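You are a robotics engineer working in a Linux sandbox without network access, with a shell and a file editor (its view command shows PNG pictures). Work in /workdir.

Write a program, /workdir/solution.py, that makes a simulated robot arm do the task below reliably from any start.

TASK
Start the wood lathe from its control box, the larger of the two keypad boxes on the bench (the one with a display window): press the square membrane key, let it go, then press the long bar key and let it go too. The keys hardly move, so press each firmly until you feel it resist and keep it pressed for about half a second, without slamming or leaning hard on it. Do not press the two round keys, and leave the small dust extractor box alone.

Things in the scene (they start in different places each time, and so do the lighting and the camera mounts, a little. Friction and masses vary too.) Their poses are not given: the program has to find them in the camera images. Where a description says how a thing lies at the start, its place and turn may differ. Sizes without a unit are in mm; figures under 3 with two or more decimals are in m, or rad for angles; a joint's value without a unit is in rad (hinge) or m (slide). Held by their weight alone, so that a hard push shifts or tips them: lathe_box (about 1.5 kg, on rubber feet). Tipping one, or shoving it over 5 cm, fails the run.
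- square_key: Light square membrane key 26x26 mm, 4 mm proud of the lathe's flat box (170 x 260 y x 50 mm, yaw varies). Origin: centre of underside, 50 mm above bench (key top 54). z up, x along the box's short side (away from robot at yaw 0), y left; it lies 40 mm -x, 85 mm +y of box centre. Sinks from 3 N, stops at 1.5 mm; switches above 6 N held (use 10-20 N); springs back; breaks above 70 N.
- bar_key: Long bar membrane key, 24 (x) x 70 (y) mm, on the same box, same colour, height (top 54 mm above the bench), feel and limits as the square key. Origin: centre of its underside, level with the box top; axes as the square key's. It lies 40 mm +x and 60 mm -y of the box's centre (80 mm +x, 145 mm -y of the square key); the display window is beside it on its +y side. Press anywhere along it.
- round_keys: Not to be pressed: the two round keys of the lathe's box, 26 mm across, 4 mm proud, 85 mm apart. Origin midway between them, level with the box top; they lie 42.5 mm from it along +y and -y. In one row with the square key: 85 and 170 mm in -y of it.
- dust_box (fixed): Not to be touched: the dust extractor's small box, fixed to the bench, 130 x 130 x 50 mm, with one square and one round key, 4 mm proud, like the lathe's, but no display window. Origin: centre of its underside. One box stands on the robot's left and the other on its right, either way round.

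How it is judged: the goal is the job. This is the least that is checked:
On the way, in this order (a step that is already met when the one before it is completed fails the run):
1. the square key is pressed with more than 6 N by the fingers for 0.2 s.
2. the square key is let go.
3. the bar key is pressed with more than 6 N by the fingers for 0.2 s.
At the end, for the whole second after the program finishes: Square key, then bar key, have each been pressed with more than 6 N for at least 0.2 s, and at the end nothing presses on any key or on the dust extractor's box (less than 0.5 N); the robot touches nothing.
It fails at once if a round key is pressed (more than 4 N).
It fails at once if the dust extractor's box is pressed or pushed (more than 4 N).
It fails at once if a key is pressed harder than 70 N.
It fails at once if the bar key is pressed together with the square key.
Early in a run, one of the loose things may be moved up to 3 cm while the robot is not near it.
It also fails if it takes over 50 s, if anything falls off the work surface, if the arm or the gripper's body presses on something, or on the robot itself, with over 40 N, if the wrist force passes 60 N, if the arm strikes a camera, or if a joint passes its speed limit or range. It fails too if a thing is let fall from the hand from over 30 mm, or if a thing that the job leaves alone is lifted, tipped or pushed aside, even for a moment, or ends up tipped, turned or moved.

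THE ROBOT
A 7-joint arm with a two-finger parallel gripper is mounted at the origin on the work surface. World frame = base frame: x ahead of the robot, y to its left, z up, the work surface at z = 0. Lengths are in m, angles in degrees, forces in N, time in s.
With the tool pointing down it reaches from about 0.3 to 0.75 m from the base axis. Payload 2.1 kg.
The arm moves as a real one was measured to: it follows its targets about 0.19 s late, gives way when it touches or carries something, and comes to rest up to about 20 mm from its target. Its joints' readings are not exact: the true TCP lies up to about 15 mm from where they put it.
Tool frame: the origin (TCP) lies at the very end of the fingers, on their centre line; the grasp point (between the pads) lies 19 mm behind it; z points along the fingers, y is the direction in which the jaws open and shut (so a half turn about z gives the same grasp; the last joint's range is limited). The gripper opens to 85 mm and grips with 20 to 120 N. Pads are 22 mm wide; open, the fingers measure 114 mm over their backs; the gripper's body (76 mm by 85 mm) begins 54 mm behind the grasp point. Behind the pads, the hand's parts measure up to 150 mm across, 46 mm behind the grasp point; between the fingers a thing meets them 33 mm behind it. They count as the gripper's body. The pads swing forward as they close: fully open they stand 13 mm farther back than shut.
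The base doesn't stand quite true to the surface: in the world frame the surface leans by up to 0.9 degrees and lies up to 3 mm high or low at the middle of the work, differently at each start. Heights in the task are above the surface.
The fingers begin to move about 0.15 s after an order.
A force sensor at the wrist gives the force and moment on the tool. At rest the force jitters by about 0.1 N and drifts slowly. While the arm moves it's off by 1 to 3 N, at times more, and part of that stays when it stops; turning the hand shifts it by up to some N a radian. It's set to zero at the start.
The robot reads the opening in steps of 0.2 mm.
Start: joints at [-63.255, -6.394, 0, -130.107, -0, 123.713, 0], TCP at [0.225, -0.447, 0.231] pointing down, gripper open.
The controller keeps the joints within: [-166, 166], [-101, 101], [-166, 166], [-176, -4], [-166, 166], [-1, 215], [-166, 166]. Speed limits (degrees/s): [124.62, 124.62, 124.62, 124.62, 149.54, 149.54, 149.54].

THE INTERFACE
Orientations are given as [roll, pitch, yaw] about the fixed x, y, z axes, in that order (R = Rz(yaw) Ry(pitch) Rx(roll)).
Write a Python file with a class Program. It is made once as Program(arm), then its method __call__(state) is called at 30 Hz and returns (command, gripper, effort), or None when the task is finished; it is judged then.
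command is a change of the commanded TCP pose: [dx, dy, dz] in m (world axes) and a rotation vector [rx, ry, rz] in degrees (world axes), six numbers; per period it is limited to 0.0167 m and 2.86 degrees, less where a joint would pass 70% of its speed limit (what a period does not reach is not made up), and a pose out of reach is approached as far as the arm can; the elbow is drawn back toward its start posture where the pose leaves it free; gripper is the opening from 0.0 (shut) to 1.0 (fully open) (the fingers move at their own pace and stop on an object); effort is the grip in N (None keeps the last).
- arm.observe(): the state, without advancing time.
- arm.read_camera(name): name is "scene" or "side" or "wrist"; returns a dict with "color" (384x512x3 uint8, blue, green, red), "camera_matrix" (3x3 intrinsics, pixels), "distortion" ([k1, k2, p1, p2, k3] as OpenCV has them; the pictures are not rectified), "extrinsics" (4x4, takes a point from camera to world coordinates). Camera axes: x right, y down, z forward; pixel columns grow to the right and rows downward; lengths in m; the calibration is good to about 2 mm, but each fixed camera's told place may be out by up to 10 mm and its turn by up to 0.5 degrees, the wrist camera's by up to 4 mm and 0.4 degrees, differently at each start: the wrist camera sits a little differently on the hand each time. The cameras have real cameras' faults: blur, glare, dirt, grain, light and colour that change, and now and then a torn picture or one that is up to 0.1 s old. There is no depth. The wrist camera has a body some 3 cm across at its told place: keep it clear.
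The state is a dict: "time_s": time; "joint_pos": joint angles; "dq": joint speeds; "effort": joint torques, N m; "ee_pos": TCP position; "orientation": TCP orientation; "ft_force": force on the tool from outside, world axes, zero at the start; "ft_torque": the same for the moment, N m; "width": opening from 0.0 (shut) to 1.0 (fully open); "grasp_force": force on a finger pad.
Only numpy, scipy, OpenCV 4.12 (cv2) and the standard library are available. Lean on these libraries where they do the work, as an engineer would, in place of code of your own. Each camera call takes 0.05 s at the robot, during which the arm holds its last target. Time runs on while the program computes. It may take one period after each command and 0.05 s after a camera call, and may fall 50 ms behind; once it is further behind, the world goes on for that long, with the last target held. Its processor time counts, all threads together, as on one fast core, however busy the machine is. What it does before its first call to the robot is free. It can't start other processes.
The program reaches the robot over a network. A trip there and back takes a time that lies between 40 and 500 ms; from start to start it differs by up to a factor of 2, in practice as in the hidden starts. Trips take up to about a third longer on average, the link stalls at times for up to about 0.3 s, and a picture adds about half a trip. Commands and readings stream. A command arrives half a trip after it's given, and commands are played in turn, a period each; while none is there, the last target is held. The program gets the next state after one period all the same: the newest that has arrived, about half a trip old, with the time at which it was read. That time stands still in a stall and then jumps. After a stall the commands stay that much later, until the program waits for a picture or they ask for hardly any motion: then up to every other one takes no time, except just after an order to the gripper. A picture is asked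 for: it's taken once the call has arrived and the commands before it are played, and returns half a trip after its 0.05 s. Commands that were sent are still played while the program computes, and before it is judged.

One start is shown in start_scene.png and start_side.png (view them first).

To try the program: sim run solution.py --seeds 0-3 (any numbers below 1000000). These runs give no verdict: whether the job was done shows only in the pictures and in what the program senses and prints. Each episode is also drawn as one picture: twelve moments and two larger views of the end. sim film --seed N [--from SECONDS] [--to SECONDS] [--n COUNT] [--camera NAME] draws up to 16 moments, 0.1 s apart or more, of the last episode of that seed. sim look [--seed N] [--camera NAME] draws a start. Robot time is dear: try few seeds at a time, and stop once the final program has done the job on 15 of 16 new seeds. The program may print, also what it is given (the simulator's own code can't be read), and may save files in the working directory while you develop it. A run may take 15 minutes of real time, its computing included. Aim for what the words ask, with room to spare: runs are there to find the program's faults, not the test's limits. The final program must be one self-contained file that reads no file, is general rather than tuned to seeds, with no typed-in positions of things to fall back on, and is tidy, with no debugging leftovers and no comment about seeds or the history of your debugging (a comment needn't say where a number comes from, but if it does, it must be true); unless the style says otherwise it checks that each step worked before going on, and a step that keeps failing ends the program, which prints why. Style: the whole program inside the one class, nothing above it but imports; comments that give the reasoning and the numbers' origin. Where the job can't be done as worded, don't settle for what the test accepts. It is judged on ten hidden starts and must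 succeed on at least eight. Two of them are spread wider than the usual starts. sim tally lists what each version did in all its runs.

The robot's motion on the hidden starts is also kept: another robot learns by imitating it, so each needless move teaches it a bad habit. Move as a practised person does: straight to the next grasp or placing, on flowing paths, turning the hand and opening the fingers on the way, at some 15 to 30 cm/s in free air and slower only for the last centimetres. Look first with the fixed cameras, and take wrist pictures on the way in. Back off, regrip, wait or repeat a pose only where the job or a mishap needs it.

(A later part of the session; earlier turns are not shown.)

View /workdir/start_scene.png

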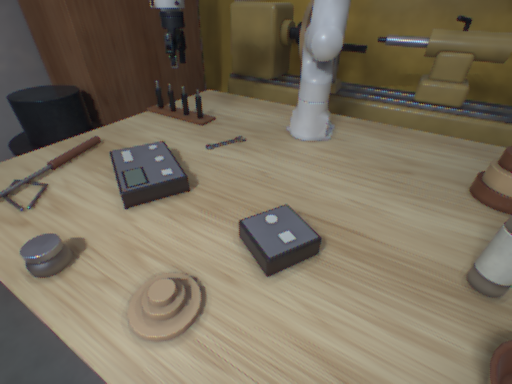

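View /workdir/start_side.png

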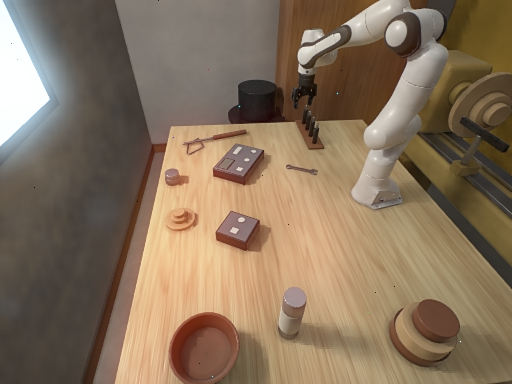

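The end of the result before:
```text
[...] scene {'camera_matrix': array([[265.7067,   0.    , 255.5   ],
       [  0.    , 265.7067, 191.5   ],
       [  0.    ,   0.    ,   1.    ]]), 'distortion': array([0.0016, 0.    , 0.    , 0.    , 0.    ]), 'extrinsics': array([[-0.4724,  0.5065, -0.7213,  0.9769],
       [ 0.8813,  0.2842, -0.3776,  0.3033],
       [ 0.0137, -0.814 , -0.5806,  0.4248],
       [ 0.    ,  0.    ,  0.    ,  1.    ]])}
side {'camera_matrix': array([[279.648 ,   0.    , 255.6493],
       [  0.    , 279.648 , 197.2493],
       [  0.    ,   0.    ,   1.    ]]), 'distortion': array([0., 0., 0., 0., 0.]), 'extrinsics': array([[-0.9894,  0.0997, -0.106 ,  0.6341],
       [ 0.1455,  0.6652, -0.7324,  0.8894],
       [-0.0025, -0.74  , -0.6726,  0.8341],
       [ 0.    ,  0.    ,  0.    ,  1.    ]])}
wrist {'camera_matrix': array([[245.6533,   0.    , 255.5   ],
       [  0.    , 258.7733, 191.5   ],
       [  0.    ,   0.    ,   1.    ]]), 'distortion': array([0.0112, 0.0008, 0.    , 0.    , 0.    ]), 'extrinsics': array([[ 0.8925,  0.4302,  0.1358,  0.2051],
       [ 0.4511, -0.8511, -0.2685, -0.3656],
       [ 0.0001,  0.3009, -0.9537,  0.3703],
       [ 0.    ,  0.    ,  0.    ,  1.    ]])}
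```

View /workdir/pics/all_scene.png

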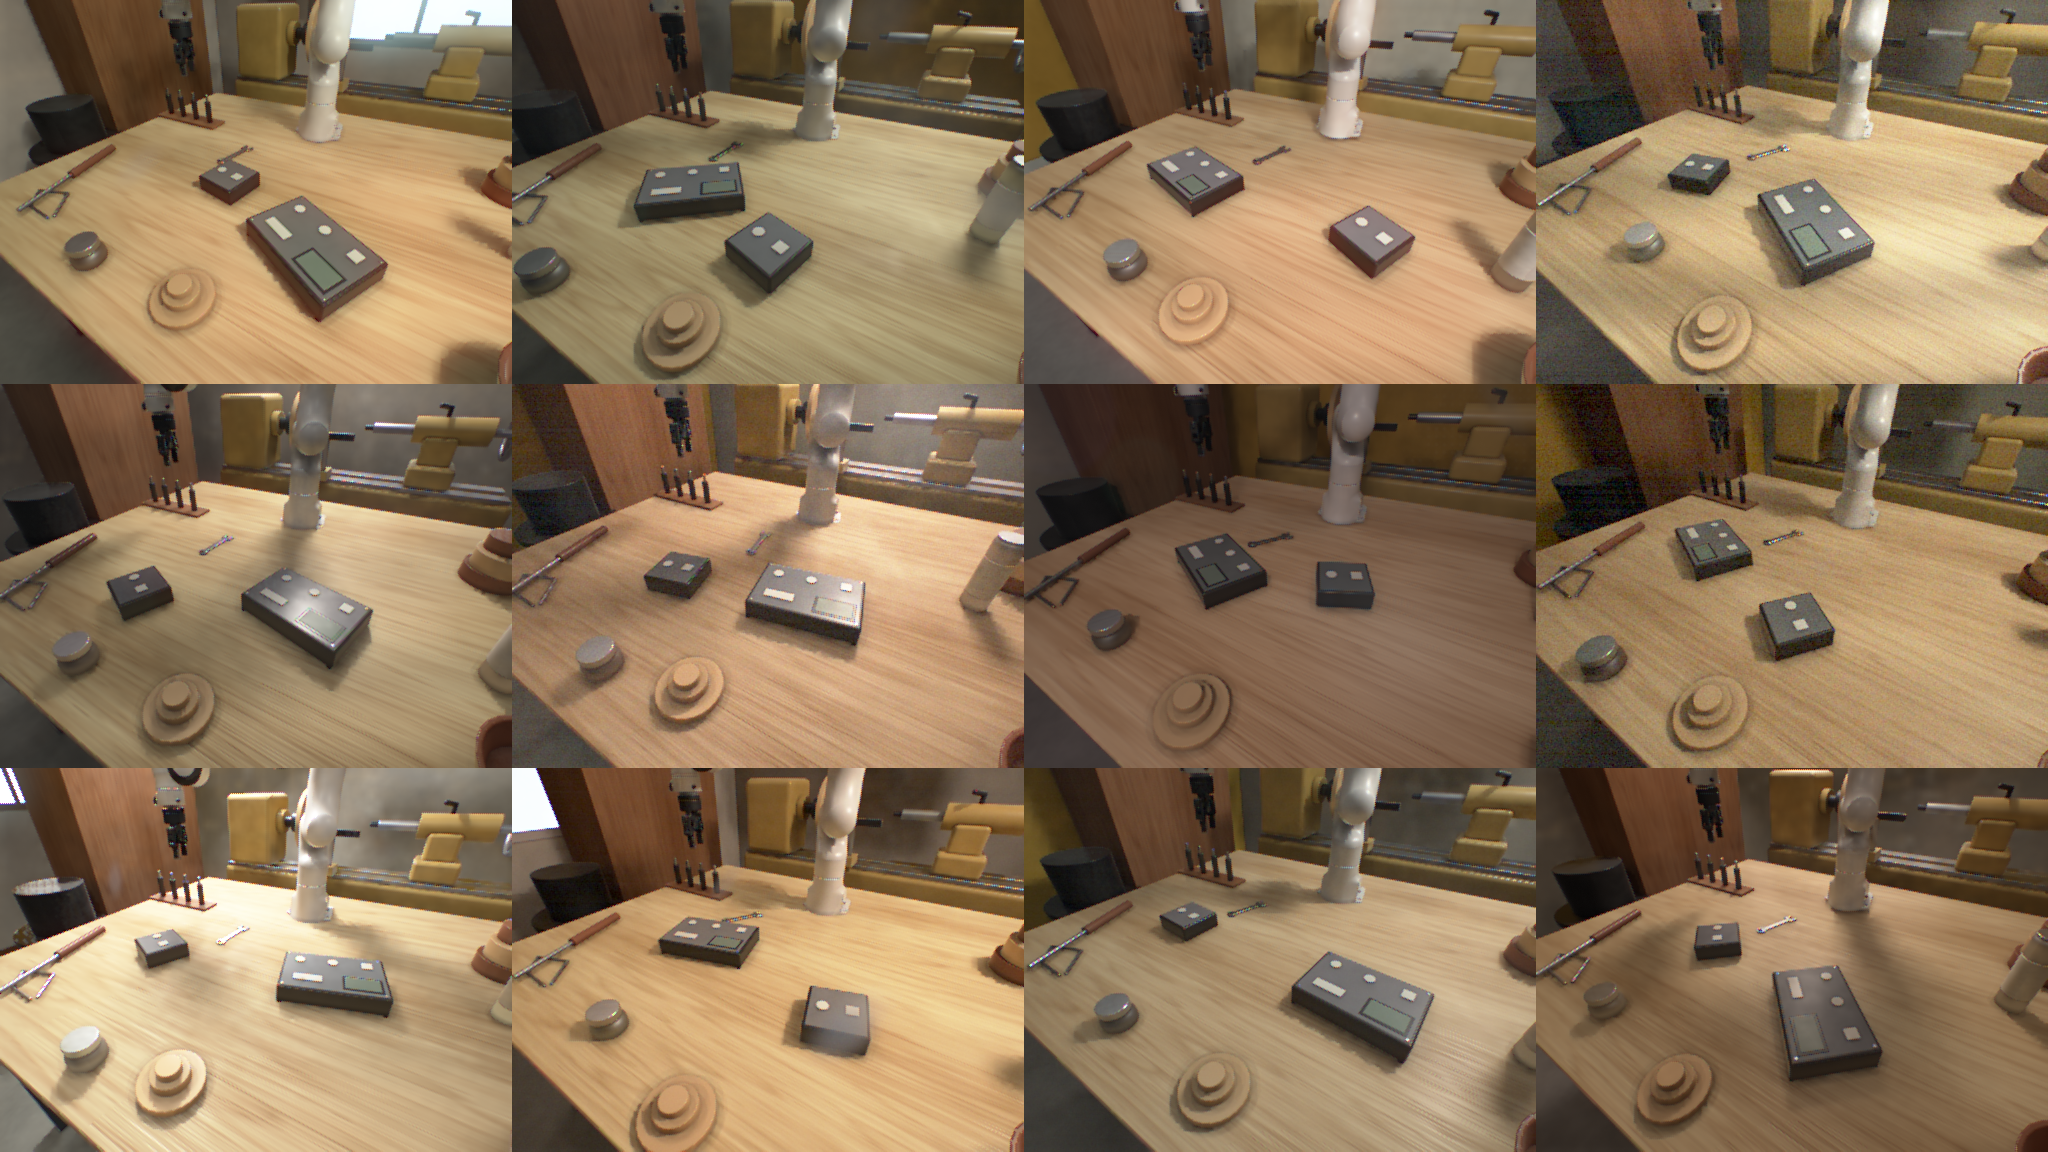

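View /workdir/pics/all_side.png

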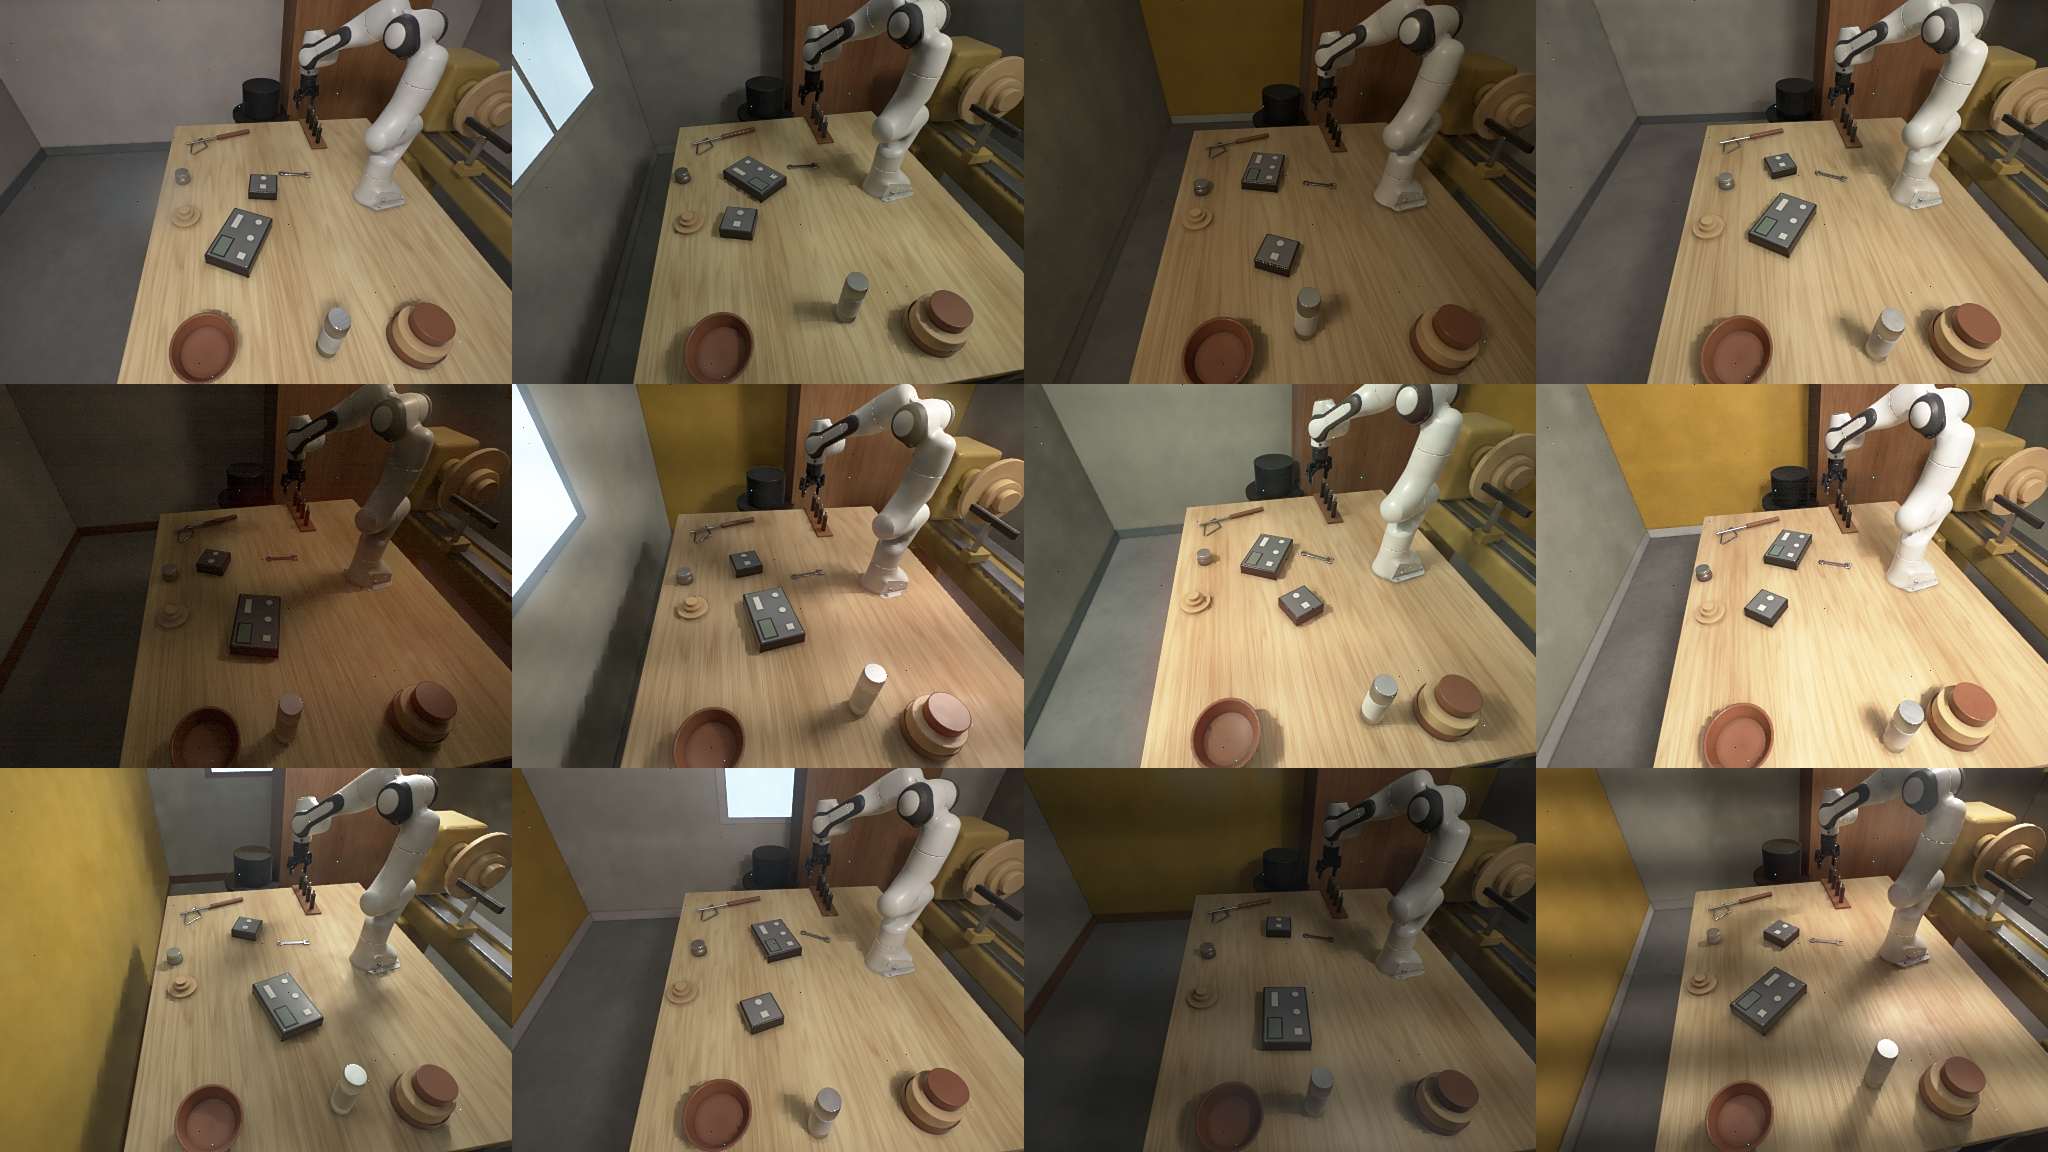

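```bash
cd /workdir; cat > dev/vis.py <<'E'
import pickle,glob,cv2,numpy as np,time
np.set_printoptions(precision=4,suppress=True)
def top_view(pic,x0,y0,nx,ny,res,z):
    T=pic['extrinsics'];K=pic['camera_matrix']
    plane=np.array([[res,0,x0],[0,res,y0],[0,0,z]])-np.outer(T[:3,3],[0,0,1])
    H=T[:3,:3].T@plane
    mx,my=cv2.initUndistortRectifyMap(K,pic['distortion'],np.linalg.inv(H),np.eye(3),(nx,ny),cv2.CV_32FC1)
    return cv2.remap(pic['color'],mx,my,cv2.INTER_LINEAR)
if __name__=='__main__':
    fs=sorted(glob.glob('data/g*.pkl'),key=lambda f:int(f[6:].split('_')[0]))
    D=[pickle.load(open(f,'rb')) for f in fs]
    rows=[np.hstack([top_view(d[n],0.25,-0.42,170,280,0.003,0.054) for d in D]) for n in ('scene','side')]
    cv2.imwrite('pics/top.png',np.vstack(rows))
E
python3 dev/vis.py
```

View /workdir/pics/top.png

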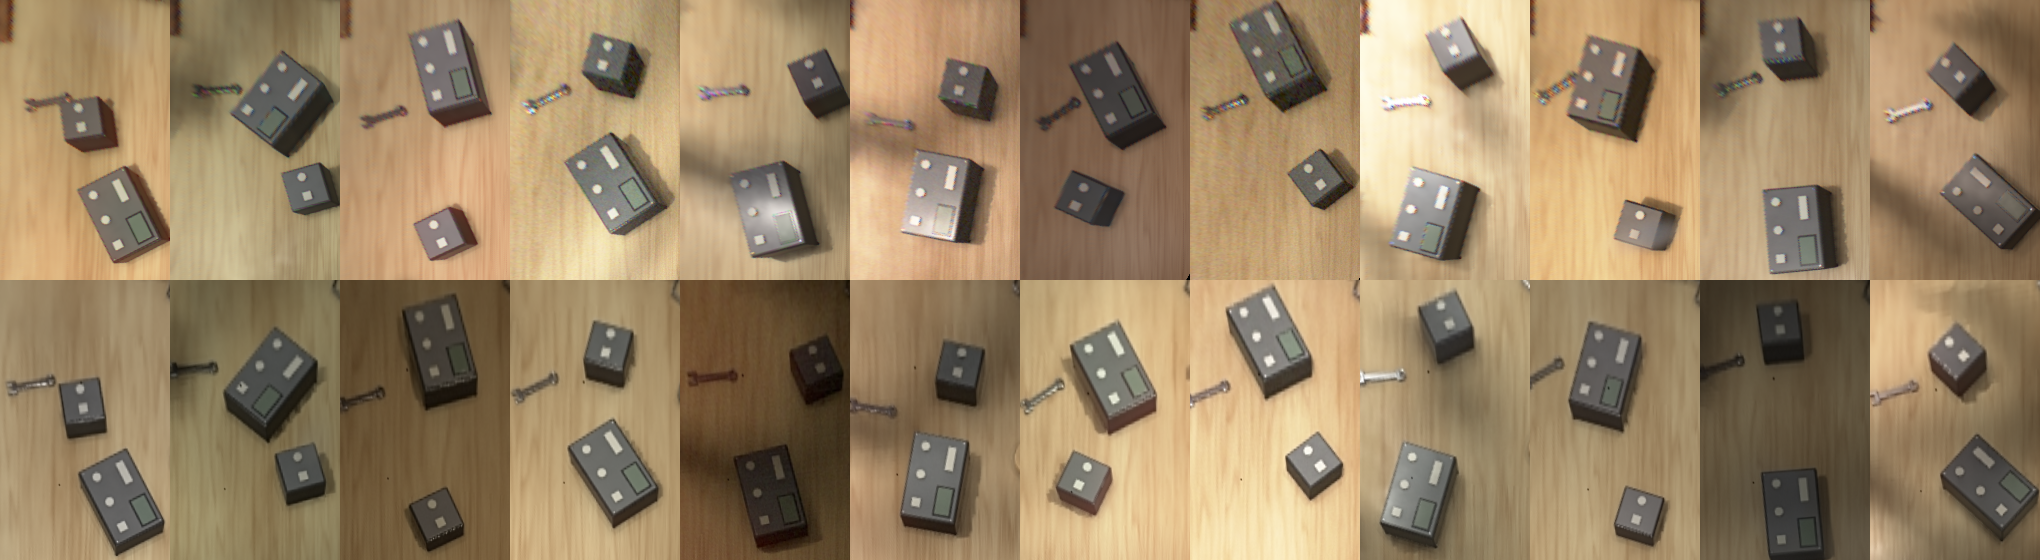

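```bash
cd /workdir; cat > dev/v2.py <<'E'
import numpy as np, cv2
KEYS=np.array([[-.04,.085],[.04,-.06],[-.04,0],[-.04,-.085]])
def rot(a): return np.array([[np.cos(a),-np.sin(a)],[np.sin(a),np.cos(a)]])
def top_view(pic,centre,yaw,half,res):
    n=(2*np.round(np.array(half)/res)+1).astype(int)
    A=rot(yaw)*res
    plane=np.eye(3);plane[:2,:2]=A;plane[:,2]=centre-pic['extrinsics'][:3,3];plane[:2,2]-=A@(n//2)
    H=pic['extrinsics'][:3,:3].T@plane
    mx,my=cv2.initUndistortRectifyMap(pic['camera_matrix'],pic['distortion'],np.linalg.inv(H),np.eye(3),tuple(n),cv2.CV_32FC1)
    g=cv2.medianBlur(cv2.cvtColor(pic['color'],cv2.COLOR_BGR2GRAY),3)
    return cv2.remap(np.log(g.astype(np.float32)+8),mx,my,cv2.INTER_LINEAR,borderMode=cv2.BORDER_REPLICATE)
def search(pic,centre,half,yaws):
    res=.004
    v=top_view(pic,centre,0,half,res)
    r=np.arange(-6,7)*res
    disc=np.clip((.0135-np.hypot(*np.meshgrid(r,r)))/res+.5,0,1).astype(np.float32)
    m=cv2.matchTemplate(cv2.copyMakeBorder(v,6,6,6,6,cv2.BORDER_REPLICATE),disc,cv2.TM_CCOEFF_NORMED)
    m=cv2.dilate(m,np.ones((3,3),np.uint8))*.5+m*.5
    spots=np.array([[-.04,.085],[-.04,0],[-.04,-.085],[.04,-.04],[.04,-.08]])
    best=(-9,)
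    for a in yaws:
        s=sum(cv2.warpAffine(m,np.c_[np.eye(2),-rot(a)@k/res],m.shape[::-1]) for k in spots)/5
        _,val,_,loc=cv2.minMaxLoc(s)
        if val>best[0]: best=(val,a,loc,s)
    return best[0],np.degrees(best[1]),centre[:2]+(np.array(best[2])-np.array(v.shape[::-1])//2)*res
if __name__=='__main__':
    import pickle,glob,time
    cv2.setNumThreads(1)
    np.set_printoptions(precision=3,suppress=True)
    fs=sorted(glob.glob('data/g*.pkl'),key=lambda f:int(f[6:].split('_')[0]))
    for f in fs:
        d=pickle.load(open(f,'rb'));t=time.time()
        print([search(d[n],np.array([.55,0,.054]),(.4,.6),np.radians(np.arange(-180,180,5))) for n in('scene','side')],time.time()-t)
E
python3 dev/v2.py | sed 's/np.float64//g'
cat > dev/exp1.py <<'E'
import sys,os,pickle; sys.path.insert(0,'/workdir/dev')
import numpy as np, cv2
from v2 import *
class Program:
    def __init__(s,arm):
        s.arm=arm; s.g=s.run(); s.log=[]; s.pics=[]
    def __call__(s,st):
        s.st=st
        d=next(s.g,None)
        if d is None:
            pickle.dump((s.log,s.pics,s.info),open('/workdir/data/e1_%d.pkl'%os.getpid(),'wb')); print(os.getpid()); return None
        s.cmd=s.cmd+np.array(d[:3]); s.log.append((st,s.cmd.copy()))
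        return d,0.0,60
    def move(s,d,yaw,T):
        n=int(T*30);u=np.linspace(0,1,n+1);w=np.diff(u**3*(10-15*u+6*u*u))
        for k in w: yield [*(k*np.array(d)),0,0,k*yaw]
    def wait(s,T):
        for _ in range(int(T*30)): yield [0]*6
    def pic(s):
        s.pics.append((len(s.log),s.arm.read_camera('wrist'),s.arm.observe()))
    def run(s):
        s.cmd=np.array([.225,-.447,.231])
        r=[search(s.arm.read_camera(n),np.array([.55,0,.054]),(.4,.6),np.radians(np.arange(-180,180,5))) for n in('scene','side')]
        print(r); s.info=r
        yaw=(r[0][1]+r[1][1])/2;c=(r[0][2]+r[1][2])/2
        for i,k in enumerate(KEYS[:2]):
            p=c+rot(np.radians(yaw))@k
            yield from s.move(np.r_[p,.16 if i==0 else .11]-s.cmd,yaw+63.255 if i==0 else 0,3 if i==0 else 1.3)
            s.pic()
            yield from s.wait(1); s.pic()
            yield from s.move(np.r_[p,.095]-s.cmd,0,.7)
            s.pic()
            f0=s.st['ft_force'][2]
            while s.st['ft_force'][2]-f0<6 and s.cmd[2]>0.0: yield [0,0,-.0006,0,0,0]
            yield from s.wait(.8); s.pic()
            yield from s.move([0,0,-.003],0,.2)
            yield from s.wait(.8)
            yield from s.move(np.r_[p,.11]-s.cmd,0,.7)
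        yield from s.wait(.5)
E
sim run dev/exp1.py --seeds 0-1
```

```text
[(0.7894717454910278, (-25.0), array([0.602, 0.22 ])), (0.7891541719436646, (-25.0), array([0.614, 0.228]))] 0.17281341552734375
[(0.787693977355957, (40.0), array([ 0.562, -0.132])), (0.7783065438270569, (40.0), array([ 0.55, -0.14]))] 0.1667177677154541
[(0.8126856684684753, (-14.999999999999998), array([ 0.558, -0.228])), (0.7985963821411133, (-14.999999999999998), array([ 0.55, -0.24]))] 0.16918253898620605
[(0.7587507963180542, (-35.0), array([0.546, 0.124])), (0.7843080163002014, (-35.0), array([0.558, 0.136]))] 0.16162776947021484
[(0.6828135251998901, (-14.999999999999998), array([0.502, 0.204])), (0.817844033241272, (-14.999999999999998), array([0.518, 0.208]))] 0.16571664810180664
[(0.7944450974464417, (10.0), array([0.498, 0.164])), (0.8284417390823364, (10.0), array([0.502, 0.168]))] 0.16890239715576172
[(0.7862779498100281, (-25.0), array([ 0.518, -0.156])), (0.7855643033981323, (-25.0), array([ 0.53 , -0.156]))] 0.1684126853942871
[(0.7731665968894958, (-25.0), array([ 0.486, -0.284])), (0.7584041953086853, (-25.0), array([ 0.482, -0.268]))] 0.16144585609436035
[(0.7893527150154114, (14.999999999999998), array([0.438, 0.216])), (0.7446107268333435, (14.999999999999998), array([0.422, 0.2  ]))] 0.1593620777130127
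[(0.8074321746826172, (14.999999999999998), array([ 0.462, -0.184])), (0.7988671064376831, (14.999999999999998), array([ 0.47 , -0.164]))] 0.15900039672851562
[(0.821860134601593, (-5.0), array([0.522, 0.264])), (0.831159234046936, (-5.0), array([0.526, 0.268]))] 0.15638327598571777
[(0.706680178642273, (-50.0), array([0.598, 0.18 ])), (0.7840057611465454, (-45.0), array([0.606, 0.184]))] 0.16250109672546387
seed 0: ran (20.66 s, 0.09 s of it while the program computed)
  peaks (forces smoothed over 0.04 s; joint_speed as a share of its limit): {'wrist_N': 9.72, 'joint_speed': 0.36}
  printed:
    [(0.7587507963180542, np.float64(-35.0), array([0.546, 0.124])), (0.7843080163002014, np.float64(-35.0), array([0.558, 0.136]))]
    3101
seed 1: ran (20.92 s, 0.09 s of it while the program computed)
  peaks (forces smoothed over 0.04 s; joint_speed as a share of its limit): {'wrist_N': 10.54, 'joint_speed': 0.39}
  printed:
    [(0.787693977355957, np.float64(40.0), array([ 0.562, -0.132])), (0.7783065438270569, np.float64(40.0), array([ 0.55, -0.14]))]
    3102
seed 0 drawn, picture: /workdir/pics/film_14_0.png
seed 1 drawn, picture: /workdir/pics/film_14_1.png
2 run
```

```bash
cd /workdir; python3 -c "import matplotlib; print('ok')"; cat > dev/plot1.py <<'E'
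import pickle,sys,numpy as np,cv2
np.set_printoptions(precision=1,suppress=True,linewidth=200)
rows=[]
for f in sys.argv[1:]:
    log,pics,info=pickle.load(open(f,'rb'))
    rows+= [np.hstack([p[1]['color'] for p in pics[i:i+4]]) for i in (0,4)]
    for i,(st,c) in enumerate(log):
        if i%6==0 and (f==sys.argv[1] or i<330): print(i,'%.2f'%st['time_s'],c*1e3,(st['ee_pos']-c)*1e3,st['ft_force'],st['orientation'],'%.2f'%st['width'])
    print([(p[0],p[2]['time_s']) for p in pics])
cv2.imwrite('pics/w.png',np.vstack(rows))
E
python3 dev/plot1.py data/e1_3101.pkl data/e1_3102.pkl
```

View /workdir/pics/w.png

```text
0 0.00 [ 225. -447.  231.] [-0.8  2.2 -4. ] [0. 0. 0.] [180.    0.5 -63.3] 1.00
6 0.58 [ 226.4 -444.2  230.7] [-2.2 -0.6 -3.7] [-0.  -0.  -0.1] [-180.     0.5  -63.3] 1.00
12 0.78 [ 233.2 -430.9  229.3] [ -9.1 -13.8  -2.4] [-0.2 -0.1 -0. ] [180.    0.5 -63.3] 0.73
18 0.98 [ 247.9 -402.3  226.3] [-21.4 -38.7  -1.8] [-0.8 -0.8 -0.4] [180.    0.8 -62.8] 0.38
24 1.18 [ 271.3 -356.6  221.4] [-34.  -67.4  -2.2] [-0.2 -1.1 -0.2] [179.8   1.6 -61.4] 0.01
30 1.38 [ 302.7 -295.3  214.9] [-44.4 -93.2   0.6] [0.2 0.5 0.1] [179.6   2.2 -59.6] 0.00
36 1.58 [ 340.5 -221.5  207.1] [ -51.2 -112.6    4.2] [-0.5  0.2  0.4] [179.7   2.3 -57.2] 0.00
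42 1.77 [ 382.2 -140.1  198.5] [ -57.7 -126.5    7.1] [-0.7  0.8 -0.7] [179.7   2.3 -54.4] 0.00
48 1.97 [424.9 -56.7 189.6] [ -63.5 -132.4    9.2] [ 1.1 -1.2 -0.3] [179.5   2.  -51.2] 0.00
54 2.17 [465.6  22.8 181.2] [ -68.1 -128.6   11.2] [-0.5  0.2 -0.5] [179.1   1.1 -47.7] 0.00
60 2.38 [501.6  92.9 173.8] [ -69.8 -110.6   11.5] [-1.1 -0.3 -0.9] [179.1  -0.1 -44.2] 0.00
66 2.58 [530.4 149.3 167.8] [-65.4 -94.6  12.5] [-0.8  0.4  0.3] [179.1  -0.6 -41.1] 0.00
72 2.78 [550.9 189.3 163.5] [-53.  -73.3  10.9] [ 1.2  0.5 -1.4] [179.3  -0.8 -38.4] 0.00
78 2.98 [562.8 212.5 161.1] [-36.1 -44.9   5.6] [-0.  -0.2  0.4] [-179.7   -0.5  -36.4] 0.00
84 3.18 [567.4 221.5 160.1] [-22.  -20.7  -0.6] [-0.2  0.2 -0.6] [-179.4    0.1  -35.2] 0.00
90 3.38 [568.  222.6 160. ] [-11.5  -5.1  -4.9] [-0.3  0.3 -0.5] [-179.3    0.6  -34.6] 0.00
96 3.77 [568.  222.6 160. ] [-4.9 -1.2 -6.4] [-0.5  0.  -0.1] [-179.6    0.4  -34.5] 0.00
102 3.97 [568.  222.6 160. ] [-3.5 -2.8 -6.9] [-0.6 -0.  -0.2] [-179.9    0.1  -34.6] 0.00
108 4.17 [568.  222.6 160. ] [-2.6 -3.8 -8. ] [-0.5 -0.2 -0.2] [179.8  -0.3 -34.6] 0.00
114 4.36 [568.  222.6 160. ] [-2.2 -3.5 -8.7] [-0.5  0.  -0.4] [179.7  -0.3 -34.8] 0.00
120 4.56 [568.  222.6 159.9] [-1.9 -3.2 -9.3] [-0.2  0.2 -0.3] [179.6  -0.3 -35.1] 0.00
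126 4.95 [568.  222.6 146.4] [-1.5 -2.5  3.5] [-0.4  0.2 -0.1] [179.5  -0.4 -35.4] 0.00
132 5.15 [568.  222.6 113.5] [-1.5 -3.6 35.2] [-1.  -0.2  0.1] [179.4  -0.4 -35.5] 0.00
138 5.33 [568.  222.6  95.5] [-2.9 -4.2 39.7] [-0.3 -0.1  0.6] [179.   -0.1 -35.5] 0.00
144 5.72 [568.  222.6  92.6] [-5.1 -3.6 -4.9] [-0.1 -0.5 -0.9] [178.7   0.7 -35.5] 0.00
150 5.92 [568.  222.6  89. ] [-4.3 -3.5 -2. ] [-0.2  0.   0.1] [178.7   0.5 -35.5] 0.00
156 6.12 [568.  222.6  85.4] [-3.5 -4.1  1.1] [-0.4  0.2 -0.2] [178.6   0.2 -35.5] 0.00
162 6.32 [568.  222.6  81.8] [-3.2 -4.   3.2] [-0.6 -0.1  0.2] [178.6   0.1 -35.5] 0.00
168 6.52 [568.  222.6  78.2] [-3.  -3.9  3.3] [-0.8 -0.3 -0.2] [178.6   0.1 -35.5] 0.00
174 6.72 [568.  222.6  74.6] [-2.9 -3.9  3. ] [-0.2 -0.1  0.1] [178.6   0.1 -35.5] 0.00
180 6.92 [568.  222.6  71. ] [-2.9 -3.9  2.9] [-0.7  0.2  0.2] [178.6   0.2 -35.5] 0.00
186 7.12 [568.  222.6  67.4] [-2.9 -3.8  3.1] [-0.5  0.3  0.2] [178.6   0.2 -35.5] 0.00
192 7.32 [568.  222.6  63.8] [-2.9 -3.8  3.1] [-0.2  0.  -0. ] [178.6   0.2 -35.5] 0.00
198 7.53 [568.  222.6  60.2] [-2.9 -3.8  3. ] [-0.2  0.2 -0.1] [178.6   0.2 -35.5] 0.00
204 7.72 [568.  222.6  58.4] [-2.9 -3.7  2.6] [-2.3 -0.6  5.9] [178.7   0.2 -35.5] -0.00
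210 7.92 [568.  222.6  58.4] [-2.9 -3.7  2.5] [-2.6 -0.7  7.5] [178.6   0.2 -35.5] -0.00
216 8.12 [568.  222.6  58.4] [-2.9 -3.7  2.6] [-2.5 -0.8  7.4] [178.6   0.2 -35.5] -0.00
222 8.32 [568.  222.6  58.4] [-2.9 -3.7  2.6] [-2.5 -1.   7.4] [178.6   0.2 -35.5] -0.00
228 8.69 [568.  222.6  56.9] [-2.9 -3.6  4.1] [-2.5 -0.8  7.5] [178.6   0.2 -35.5] -0.00
234 8.88 [568.  222.6  55.4] [-2.9 -3.6  5.6] [-2.7 -0.9  7.7] [178.6   0.2 -35.5] -0.00
240 9.10 [568.  222.6  55.4] [-2.9 -3.6  5.5] [-3.2 -1.   9.1] [178.6   0.2 -35.5] -0.00
246 9.30 [568.  222.6  55.4] [-2.9 -3.6  5.5] [-3.2 -1.1  9.2] [178.6   0.2 -35.5] -0.00
252 9.45 [568.  222.6  55.4] [-2.9 -3.6  5.5] [-3.1 -1.1  9.1] [178.6   0.2 -35.5] -0.00
258 9.68 [568.  222.6  56.7] [-2.9 -3.6  4.3] [-3.1 -1.1  9.1] [178.6   0.2 -35.5] -0.00
264 9.90 [568.  222.6  75.5] [ -2.9  -3.6 -14.5] [-3.2 -1.   9. ] [178.6   0.2 -35.5] -0.00
270 10.10 [568.  222.6 102.1] [ -2.8  -3.6 -40.8] [-2.4 -0.9  2. ] [178.7   0.2 -35.5] -0.00
276 10.29 [568.  222.6 110. ] [ -0.2  -2.5 -41.8] [-0.4 -0.3 -0.7] [179.2  -0.1 -35.4] 0.00
282 10.48 [567.5 217.9 110. ] [  3.    3.1 -20.3] [ 0.2 -0.1  0.6] [179.6  -0.4 -35.5] 0.00
288 10.70 [564.9 194.  110. ] [ 5.8 26.9 -7.7] [-0.1  0.1  0.7] [179.8  -0.6 -35.5] 0.00
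294 10.90 [560.4 152.1 110. ] [11.  61.6 -9.1] [ 0.2  0.4 -0.1] [179.5  -0.5 -35.4] 0.00
300 11.09 [555.5 105.9 110. ] [ 14.1  82.3 -11.9] [-0.  -0.1 -0.5] [178.8  -0.3 -35.3] 0.00
306 11.29 [551.8  71.8 110. ] [ 14.   69.6 -11.4] [-0.9 -0.4  0. ] [178.2   0.2 -35.5] 0.00
312 11.48 [550.4  58.6 110. ] [ 10.6  36.2 -10. ] [-0.3 -0.7 -1.2] [178.1   0.4 -35.6] 0.00
318 11.93 [550.4  57.9 110. ] [ 1.1 -3.1 -8.7] [-0.1  0.1 -0. ] [178.2   0.5 -35.5] 0.00
324 12.14 [550.4  57.9 110. ] [ 0.7 -3.1 -8.7] [-0.2 -0.1 -0.2] [178.3   0.5 -35.5] 0.00
330 12.33 [550.4  57.9 110. ] [ 0.6 -3.1 -8.8] [-0.2  0.3 -0.1] [178.3   0.5 -35.5] 0.00
336 12.53 [550.4  57.9 110. ] [ 0.6 -3.1 -8.8] [-0.3  0.2 -0.1] [178.3   0.5 -35.5] 0.00
342 12.73 [550.4  57.9 110. ] [ 0.6 -3.1 -8.8] [-0.4  0.1 -0.1] [178.3   0.5 -35.5] 0.00
348 13.12 [550.4  57.9 109.7] [ 0.5 -2.3 -8.5] [-0.3  0.   0. ] [178.3   0.5 -35.4] 0.00
354 13.32 [550.4  57.9 104.5] [ 0.5 -2.1 -3.3] [-0.3 -0.1 -0.1] [178.3   0.5 -35.4] 0.00
360 13.53 [550.4  57.9  97.2] [ 0. -2.  3.] [-0.5  0.3  0. ] [178.3   0.5 -35.4] 0.00
366 13.72 [550.4  57.9  95. ] [-2.  -2.2  1.9] [-0.5  0.2 -0.2] [178.4   0.4 -35.4] 0.00
372 14.09 [550.4  57.9  91.4] [-3.9 -2.3  0.9] [-0.5  0.1 -0.1] [178.5   0.4 -35.4] 0.00
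378 14.30 [550.4  57.9  87.8] [-3.7 -2.2  3.5] [-0.4  0.2  0.2] [178.6   0.4 -35.4] 0.00
384 14.50 [550.4  57.9  84.2] [-3.9 -2.2  3.7] [-0.3  0.3  0.2] [178.6   0.4 -35.4] 0.00
390 14.69 [550.4  57.9  80.6] [-4.  -2.1  3.6] [-0.4  0.  -0.2] [178.6   0.4 -35.4] 0.00
396 14.90 [550.4  57.9  77. ] [-3.9 -2.1  3.4] [-0.6 -0.2 -0.2] [178.6   0.4 -35.3] 0.00
402 15.10 [550.4  57.9  73.4] [-3.9 -2.1  3.5] [-0.5  0.3  0.3] [178.6   0.4 -35.3] 0.00
408 15.29 [550.4  57.9  69.8] [-3.9 -2.1  3.6] [-0.5  0.2 -0.1] [178.6   0.4 -35.3] 0.00
414 15.50 [550.4  57.9  66.2] [-3.9 -2.   3.5] [-0.4 -0.2  0.1] [178.6   0.4 -35.3] 0.00
420 15.70 [550.4  57.9  62.6] [-3.9 -2.   3.5] [-0.3  0.1  0.1] [178.6   0.4 -35.3] 0.00
426 15.89 [550.4  57.9  59. ] [-3.9 -2.   3.7] [-0.3  0.1 -0.2] [178.6   0.5 -35.3] 0.00
432 16.08 [550.4  57.9  56. ] [-3.8 -1.9  3.3] [-1.8  0.1  6.9] [178.6   0.5 -35.3] -0.00
438 16.30 [550.4  57.9  56. ] [-3.8 -1.9  3.3] [-2.7 -0.3  5.7] [178.6   0.5 -35.3] -0.00
444 16.50 [550.4  57.9  56. ] [-3.8 -1.9  3.3] [-2.8 -0.2  5.7] [178.6   0.5 -35.3] -0.00
450 16.69 [550.4  57.9  56. ] [-3.8 -1.9  3.3] [-2.9 -0.1  5.7] [178.7   0.5 -35.3] -0.00
456 16.89 [550.4  57.9  55.9] [-3.8 -1.9  3.4] [-2.7 -0.3  5.8] [178.7   0.5 -35.4] -0.00
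462 17.27 [550.4  57.9  53. ] [-3.8 -1.9  6.3] [-2.8 -0.2  5.9] [178.7   0.5 -35.4] -0.00
468 17.48 [550.4  57.9  53. ] [-3.8 -1.9  6.2] [-3.  -0.3  7. ] [178.7   0.5 -35.4] -0.00
474 17.68 [550.4  57.9  53. ] [-3.8 -1.9  6.2] [-3.2 -0.3  7.1] [178.7   0.5 -35.4] -0.00
480 17.88 [550.4  57.9  53. ] [-3.8 -1.9  6.2] [-3.1 -0.3  7.2] [178.7   0.5 -35.4] -0.00
486 18.07 [550.4  57.9  53.1] [-3.8 -1.9  6.2] [-3.  -0.3  7.3] [178.7   0.5 -35.4] -0.00
492 18.27 [550.4  57.9  65. ] [-3.8 -1.9 -5.8] [-3.1 -0.3  7.3] [178.7   0.5 -35.4] -0.00
498 18.48 [550.4  57.9  93.8] [ -3.7  -1.9 -34.3] [-2.7 -0.5  3.3] [178.7   0.5 -35.4] -0.00
504 18.68 [550.4  57.9 109.6] [ -3.3  -1.7 -49.2] [-0.4  0.1 -0.9] [178.8   0.4 -35.4] 0.00
510 18.88 [550.4  57.9 110. ] [  0.7  -0.9 -32.2] [-0.   0.7 -0.2] [179.3  -0.1 -35.4] 0.00
516 19.07 [550.4  57.9 110. ] [  2.1  -0.5 -11.6] [-1.  -0.2  0.2] [179.6  -0.4 -35.4] 0.00
[(90, 3.5667), (120, 4.7417), (141, 5.6167), (226, 8.6333), (316, 11.8667), (346, 13.05), (367, 13.9333), (456, 17.0833)]
0 0.00 [ 225. -447.  231.] [-0.8  2.2 -4. ] [0. 0. 0.] [-180.     0.5  -63.3] 1.00
6 0.52 [ 226.  -445.5  230.7] [-1.9  0.7 -3.7] [-0.1  0.1 -0. ] [-180.     0.5  -63.3] 0.99
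12 0.72 [ 230.9 -438.6  229.3] [-6.7 -6.2 -2.4] [-0.1 -0.1 -0.1] [-180.     0.5  -63.2] 0.68
18 0.91 [ 241.4 -423.6  226.3] [-14.8 -18.3  -0.9] [-0.3  0.2 -0.2] [180.    0.7 -62.4] 0.33
24 1.12 [ 258.2 -399.7  221.4] [-21.9 -31.1  -1.1] [-0.7 -0.6 -0.3] [180.    1.4 -58.8] 0.00
30 1.31 [ 280.7 -367.6  214.9] [-29.4 -44.1   0.3] [-0.6  0.   1. ] [180.    1.9 -53. ] 0.00
36 1.47 [ 307.8 -329.   207.1] [-40.1 -60.9   4. ] [ 0.4  0.6 -0.9] [179.9   2.  -46.4] 0.00
42 1.71 [ 337.6 -286.4  198.5] [-39.6 -60.5   4.7] [-0.6 -0.3 -0.7] [179.9   2.1 -34. ] 0.00
48 1.92 [ 368.2 -242.8  189.6] [-40.6 -61.    5.4] [0.5 0.4 1. ] [-179.8    2.   -21.6] 0.00
54 2.12 [ 397.4 -201.2  181.2] [-39.8 -57.8   5.5] [-0.2  1.2 -0.6] [-179.7    1.9   -8.9] 0.00
60 2.32 [ 423.1 -164.5  173.8] [-38.6 -50.5   7.4] [1.6 1.2 0.5] [-179.8    1.6    3.6] 0.00
66 2.51 [ 443.8 -135.   167.8] [-36.6 -42.2   7.9] [0.3 2.  0.8] [-180.     1.3   14.5] 0.00
72 2.70 [ 458.5 -114.   163.5] [-33.7 -30.7   4. ] [0.3 0.3 0.6] [-179.8    1.2   23.7] 0.00
78 2.91 [ 467.  -101.9  161.1] [-25.3 -17.    0.9] [ 0.1  0.9 -0.2] [-179.5    0.9   31.2] 0.00
84 3.11 [470.3 -97.1 160.1] [-17.   -5.8  -1.5] [ 0.5  0.6 -0.3] [-179.2    0.6   35.8] 0.00
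90 3.31 [470.7 -96.6 160. ] [-11.1   2.3  -3.5] [ 0.   1.4 -0.2] [-179.     0.4   38.1] 0.00
96 3.64 [470.7 -96.6 160. ] [-8.8  4.4 -4.1] [ 0.4  0.9 -0.3] [-178.9    0.3   38.9] 0.00
102 3.85 [470.7 -96.6 160. ] [-8.8  3.8 -4. ] [ 0.1  1.1 -0.2] [-178.9    0.3   39. ] 0.00
108 4.05 [470.7 -96.6 160. ] [-8.8  3.9 -3.9] [ 0.   1.1 -0.1] [-178.9    0.3   39. ] 0.00
114 4.24 [470.7 -96.6 160. ] [-8.8  4.  -3.9] [ 0.1  1.1 -0.2] [-178.9    0.3   39.1] 0.00
120 4.45 [470.7 -96.6 159.9] [-8.8  4.  -3.9] [-0.1  1.  -0.2] [-178.8    0.3   39.1] 0.00
126 4.78 [470.7 -96.6 146.4] [-8.8  4.   9.6] [-0.   1.1  0. ] [-178.8    0.3   39.1] 0.00
132 4.97 [470.7 -96.6 113.5] [-7.1  3.6 38.9] [-0.1  0.3  1.1] [-179.     0.2   39.3] 0.00
138 5.17 [470.7 -96.6  95.5] [-4.7  2.6 32.7] [0.  0.2 0.5] [-179.1    0.    39.6] 0.00
144 5.49 [470.7 -96.6  92.6] [-6.2  2.6 -2.5] [ 0.2  0.9 -0.9] [-178.4    0.3   39.9] 0.00
150 5.69 [470.7 -96.6  89. ] [-5.4  2.7 -0. ] [-0.   0.8  0. ] [-178.5    0.3   39.9] 0.00
156 5.90 [470.7 -96.6  85.4] [-4.6  2.6  3.1] [-0.2  1.   0.2] [-178.6    0.2   40. ] 0.00
162 6.09 [470.7 -96.6  81.8] [-4.3  2.5  3.8] [0.2 1.1 0.1] [-178.6    0.2   40. ] 0.00
168 6.29 [470.7 -96.6  78.2] [-4.1  2.4  3.6] [ 0.1  0.9 -0. ] [-178.6    0.2   40. ] 0.00
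174 6.49 [470.7 -96.6  74.6] [-3.9  2.3  3.5] [ 0.2  0.7 -0.2] [-178.6    0.2   40. ] 0.00
180 6.70 [470.7 -96.6  71. ] [-3.7  2.3  3.4] [-0.3  0.4  0.3] [-178.6    0.2   40. ] 0.00
186 6.90 [470.7 -96.6  67.4] [-3.6  2.2  3.5] [ 0.1  0.9 -0.1] [-178.6    0.2   40. ] 0.00
192 7.10 [470.7 -96.6  63.8] [-3.6  2.2  3.5] [-0.1  0.9  0.2] [-178.6    0.2   40. ] 0.00
198 7.30 [470.7 -96.6  60.2] [-3.6  2.2  3.5] [-0.1  0.5 -0.1] [-178.6    0.2   40. ] 0.00
204 7.49 [470.7 -96.6  56.6] [-3.5  2.2  3.6] [0.  0.8 0.3] [-178.6    0.2   40. ] 0.00
210 7.69 [470.7 -96.6  53. ] [-3.5  2.2  3.7] [0.  0.6 0.1] [-178.6    0.2   40. ] 0.00
216 7.89 [470.7 -96.6  53. ] [-3.4  2.1  3.1] [-2.9  1.5  7.4] [-178.7    0.2   40. ] -0.00
222 8.09 [470.7 -96.6  53. ] [-3.4  2.1  3.1] [-3.   1.6  8. ] [-178.7    0.3   40. ] -0.00
228 8.29 [470.7 -96.6  53. ] [-3.4  2.1  3.1] [-3.   1.7  8.4] [-178.7    0.3   40. ] -0.00
234 8.48 [470.7 -96.6  53. ] [-3.4  2.1  3.1] [-2.9  1.7  8.6] [-178.7    0.3   40. ] -0.00
240 8.82 [470.7 -96.6  50. ] [-3.4  2.1  6. ] [-3.   1.7  9.2] [-178.7    0.3   40.1] -0.00
246 9.03 [470.7 -96.6  50. ] [-3.4  2.1  6. ] [-3.   1.8  9.3] [-178.8    0.3   40.1] -0.00
252 9.22 [470.7 -96.6  50. ] [-3.4  2.1  6. ] [-3.   1.8  9.6] [-178.8    0.4   40.1] -0.00
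258 9.42 [470.7 -96.6  50. ] [-3.4  2.1  6. ] [-3.2  1.9  9.8] [-178.8    0.4   40.1] -0.00
264 9.62 [470.7 -96.6  50. ] [-3.4  2.1  6. ] [-3.2  2.  10. ] [-178.8    0.4   40.1] -0.00
270 9.82 [470.7 -96.6  58.7] [-3.4  2.1 -2.7] [-3.3  2.  10.1] [-178.8    0.4   40.1] -0.00
276 10.03 [470.7 -96.6  87.9] [ -3.3   2.1 -31.6] [-2.9  1.8  3.1] [-178.8    0.4   40.1] -0.00
282 10.22 [470.7 -96.6 108.6] [ -1.1   1.1 -45.4] [ 0.3  0.3 -0.3] [-179.2    0.2   40.1] 0.00
288 10.42 [471.3 -96.8 110. ] [  1.    0.1 -22. ] [-0.   0.7  0.3] [-179.6   -0.    40.1] 0.00
294 10.62 [ 483.7 -101.6  110. ] [-10.8   4.8  -7.4] [0.5 0.9 0.4] [-179.9   -0.2   40.1] 0.00
300 10.82 [ 515.7 -114.   110. ] [-41.3  15.9  -5.8] [-1.1  1.6 -0.3] [180.   -0.3  40. ] 0.00
306 11.02 [ 559.1 -130.7  110. ] [-66.2  25.6  -0.5] [-1.2  0.9  0.3] [179.7  -0.5  39.7] 0.00
312 11.22 [ 598.4 -145.9  110. ] [-68.6  27.6   3.3] [-0.2  1.7  0.6] [179.5  -0.7  39.3] 0.00
318 11.42 [ 620.8 -154.5  110. ] [-49.4  20.7   2.4] [ 1.1  1.1 -0.8] [179.5  -0.6  39.2] 0.00
324 11.62 [ 625.2 -156.3  110. ] [-22.   10.6  -1.8] [-0.1  0.3 -0.2] [179.6  -0.4  39.3] 0.00
[(90, 3.45), (120, 4.575), (141, 5.3917), (235, 8.6583), (325, 11.7833), (355, 12.9083), (376, 13.7333), (480, 17.35)]
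Traceback (most recent call last):
  File "<string>", line 1, in <module>
    import matplotlib; print('ok')
    ^^^^^^^^^^^^^^^^^
ModuleNotFoundError: No module named 'matplotlib'
```

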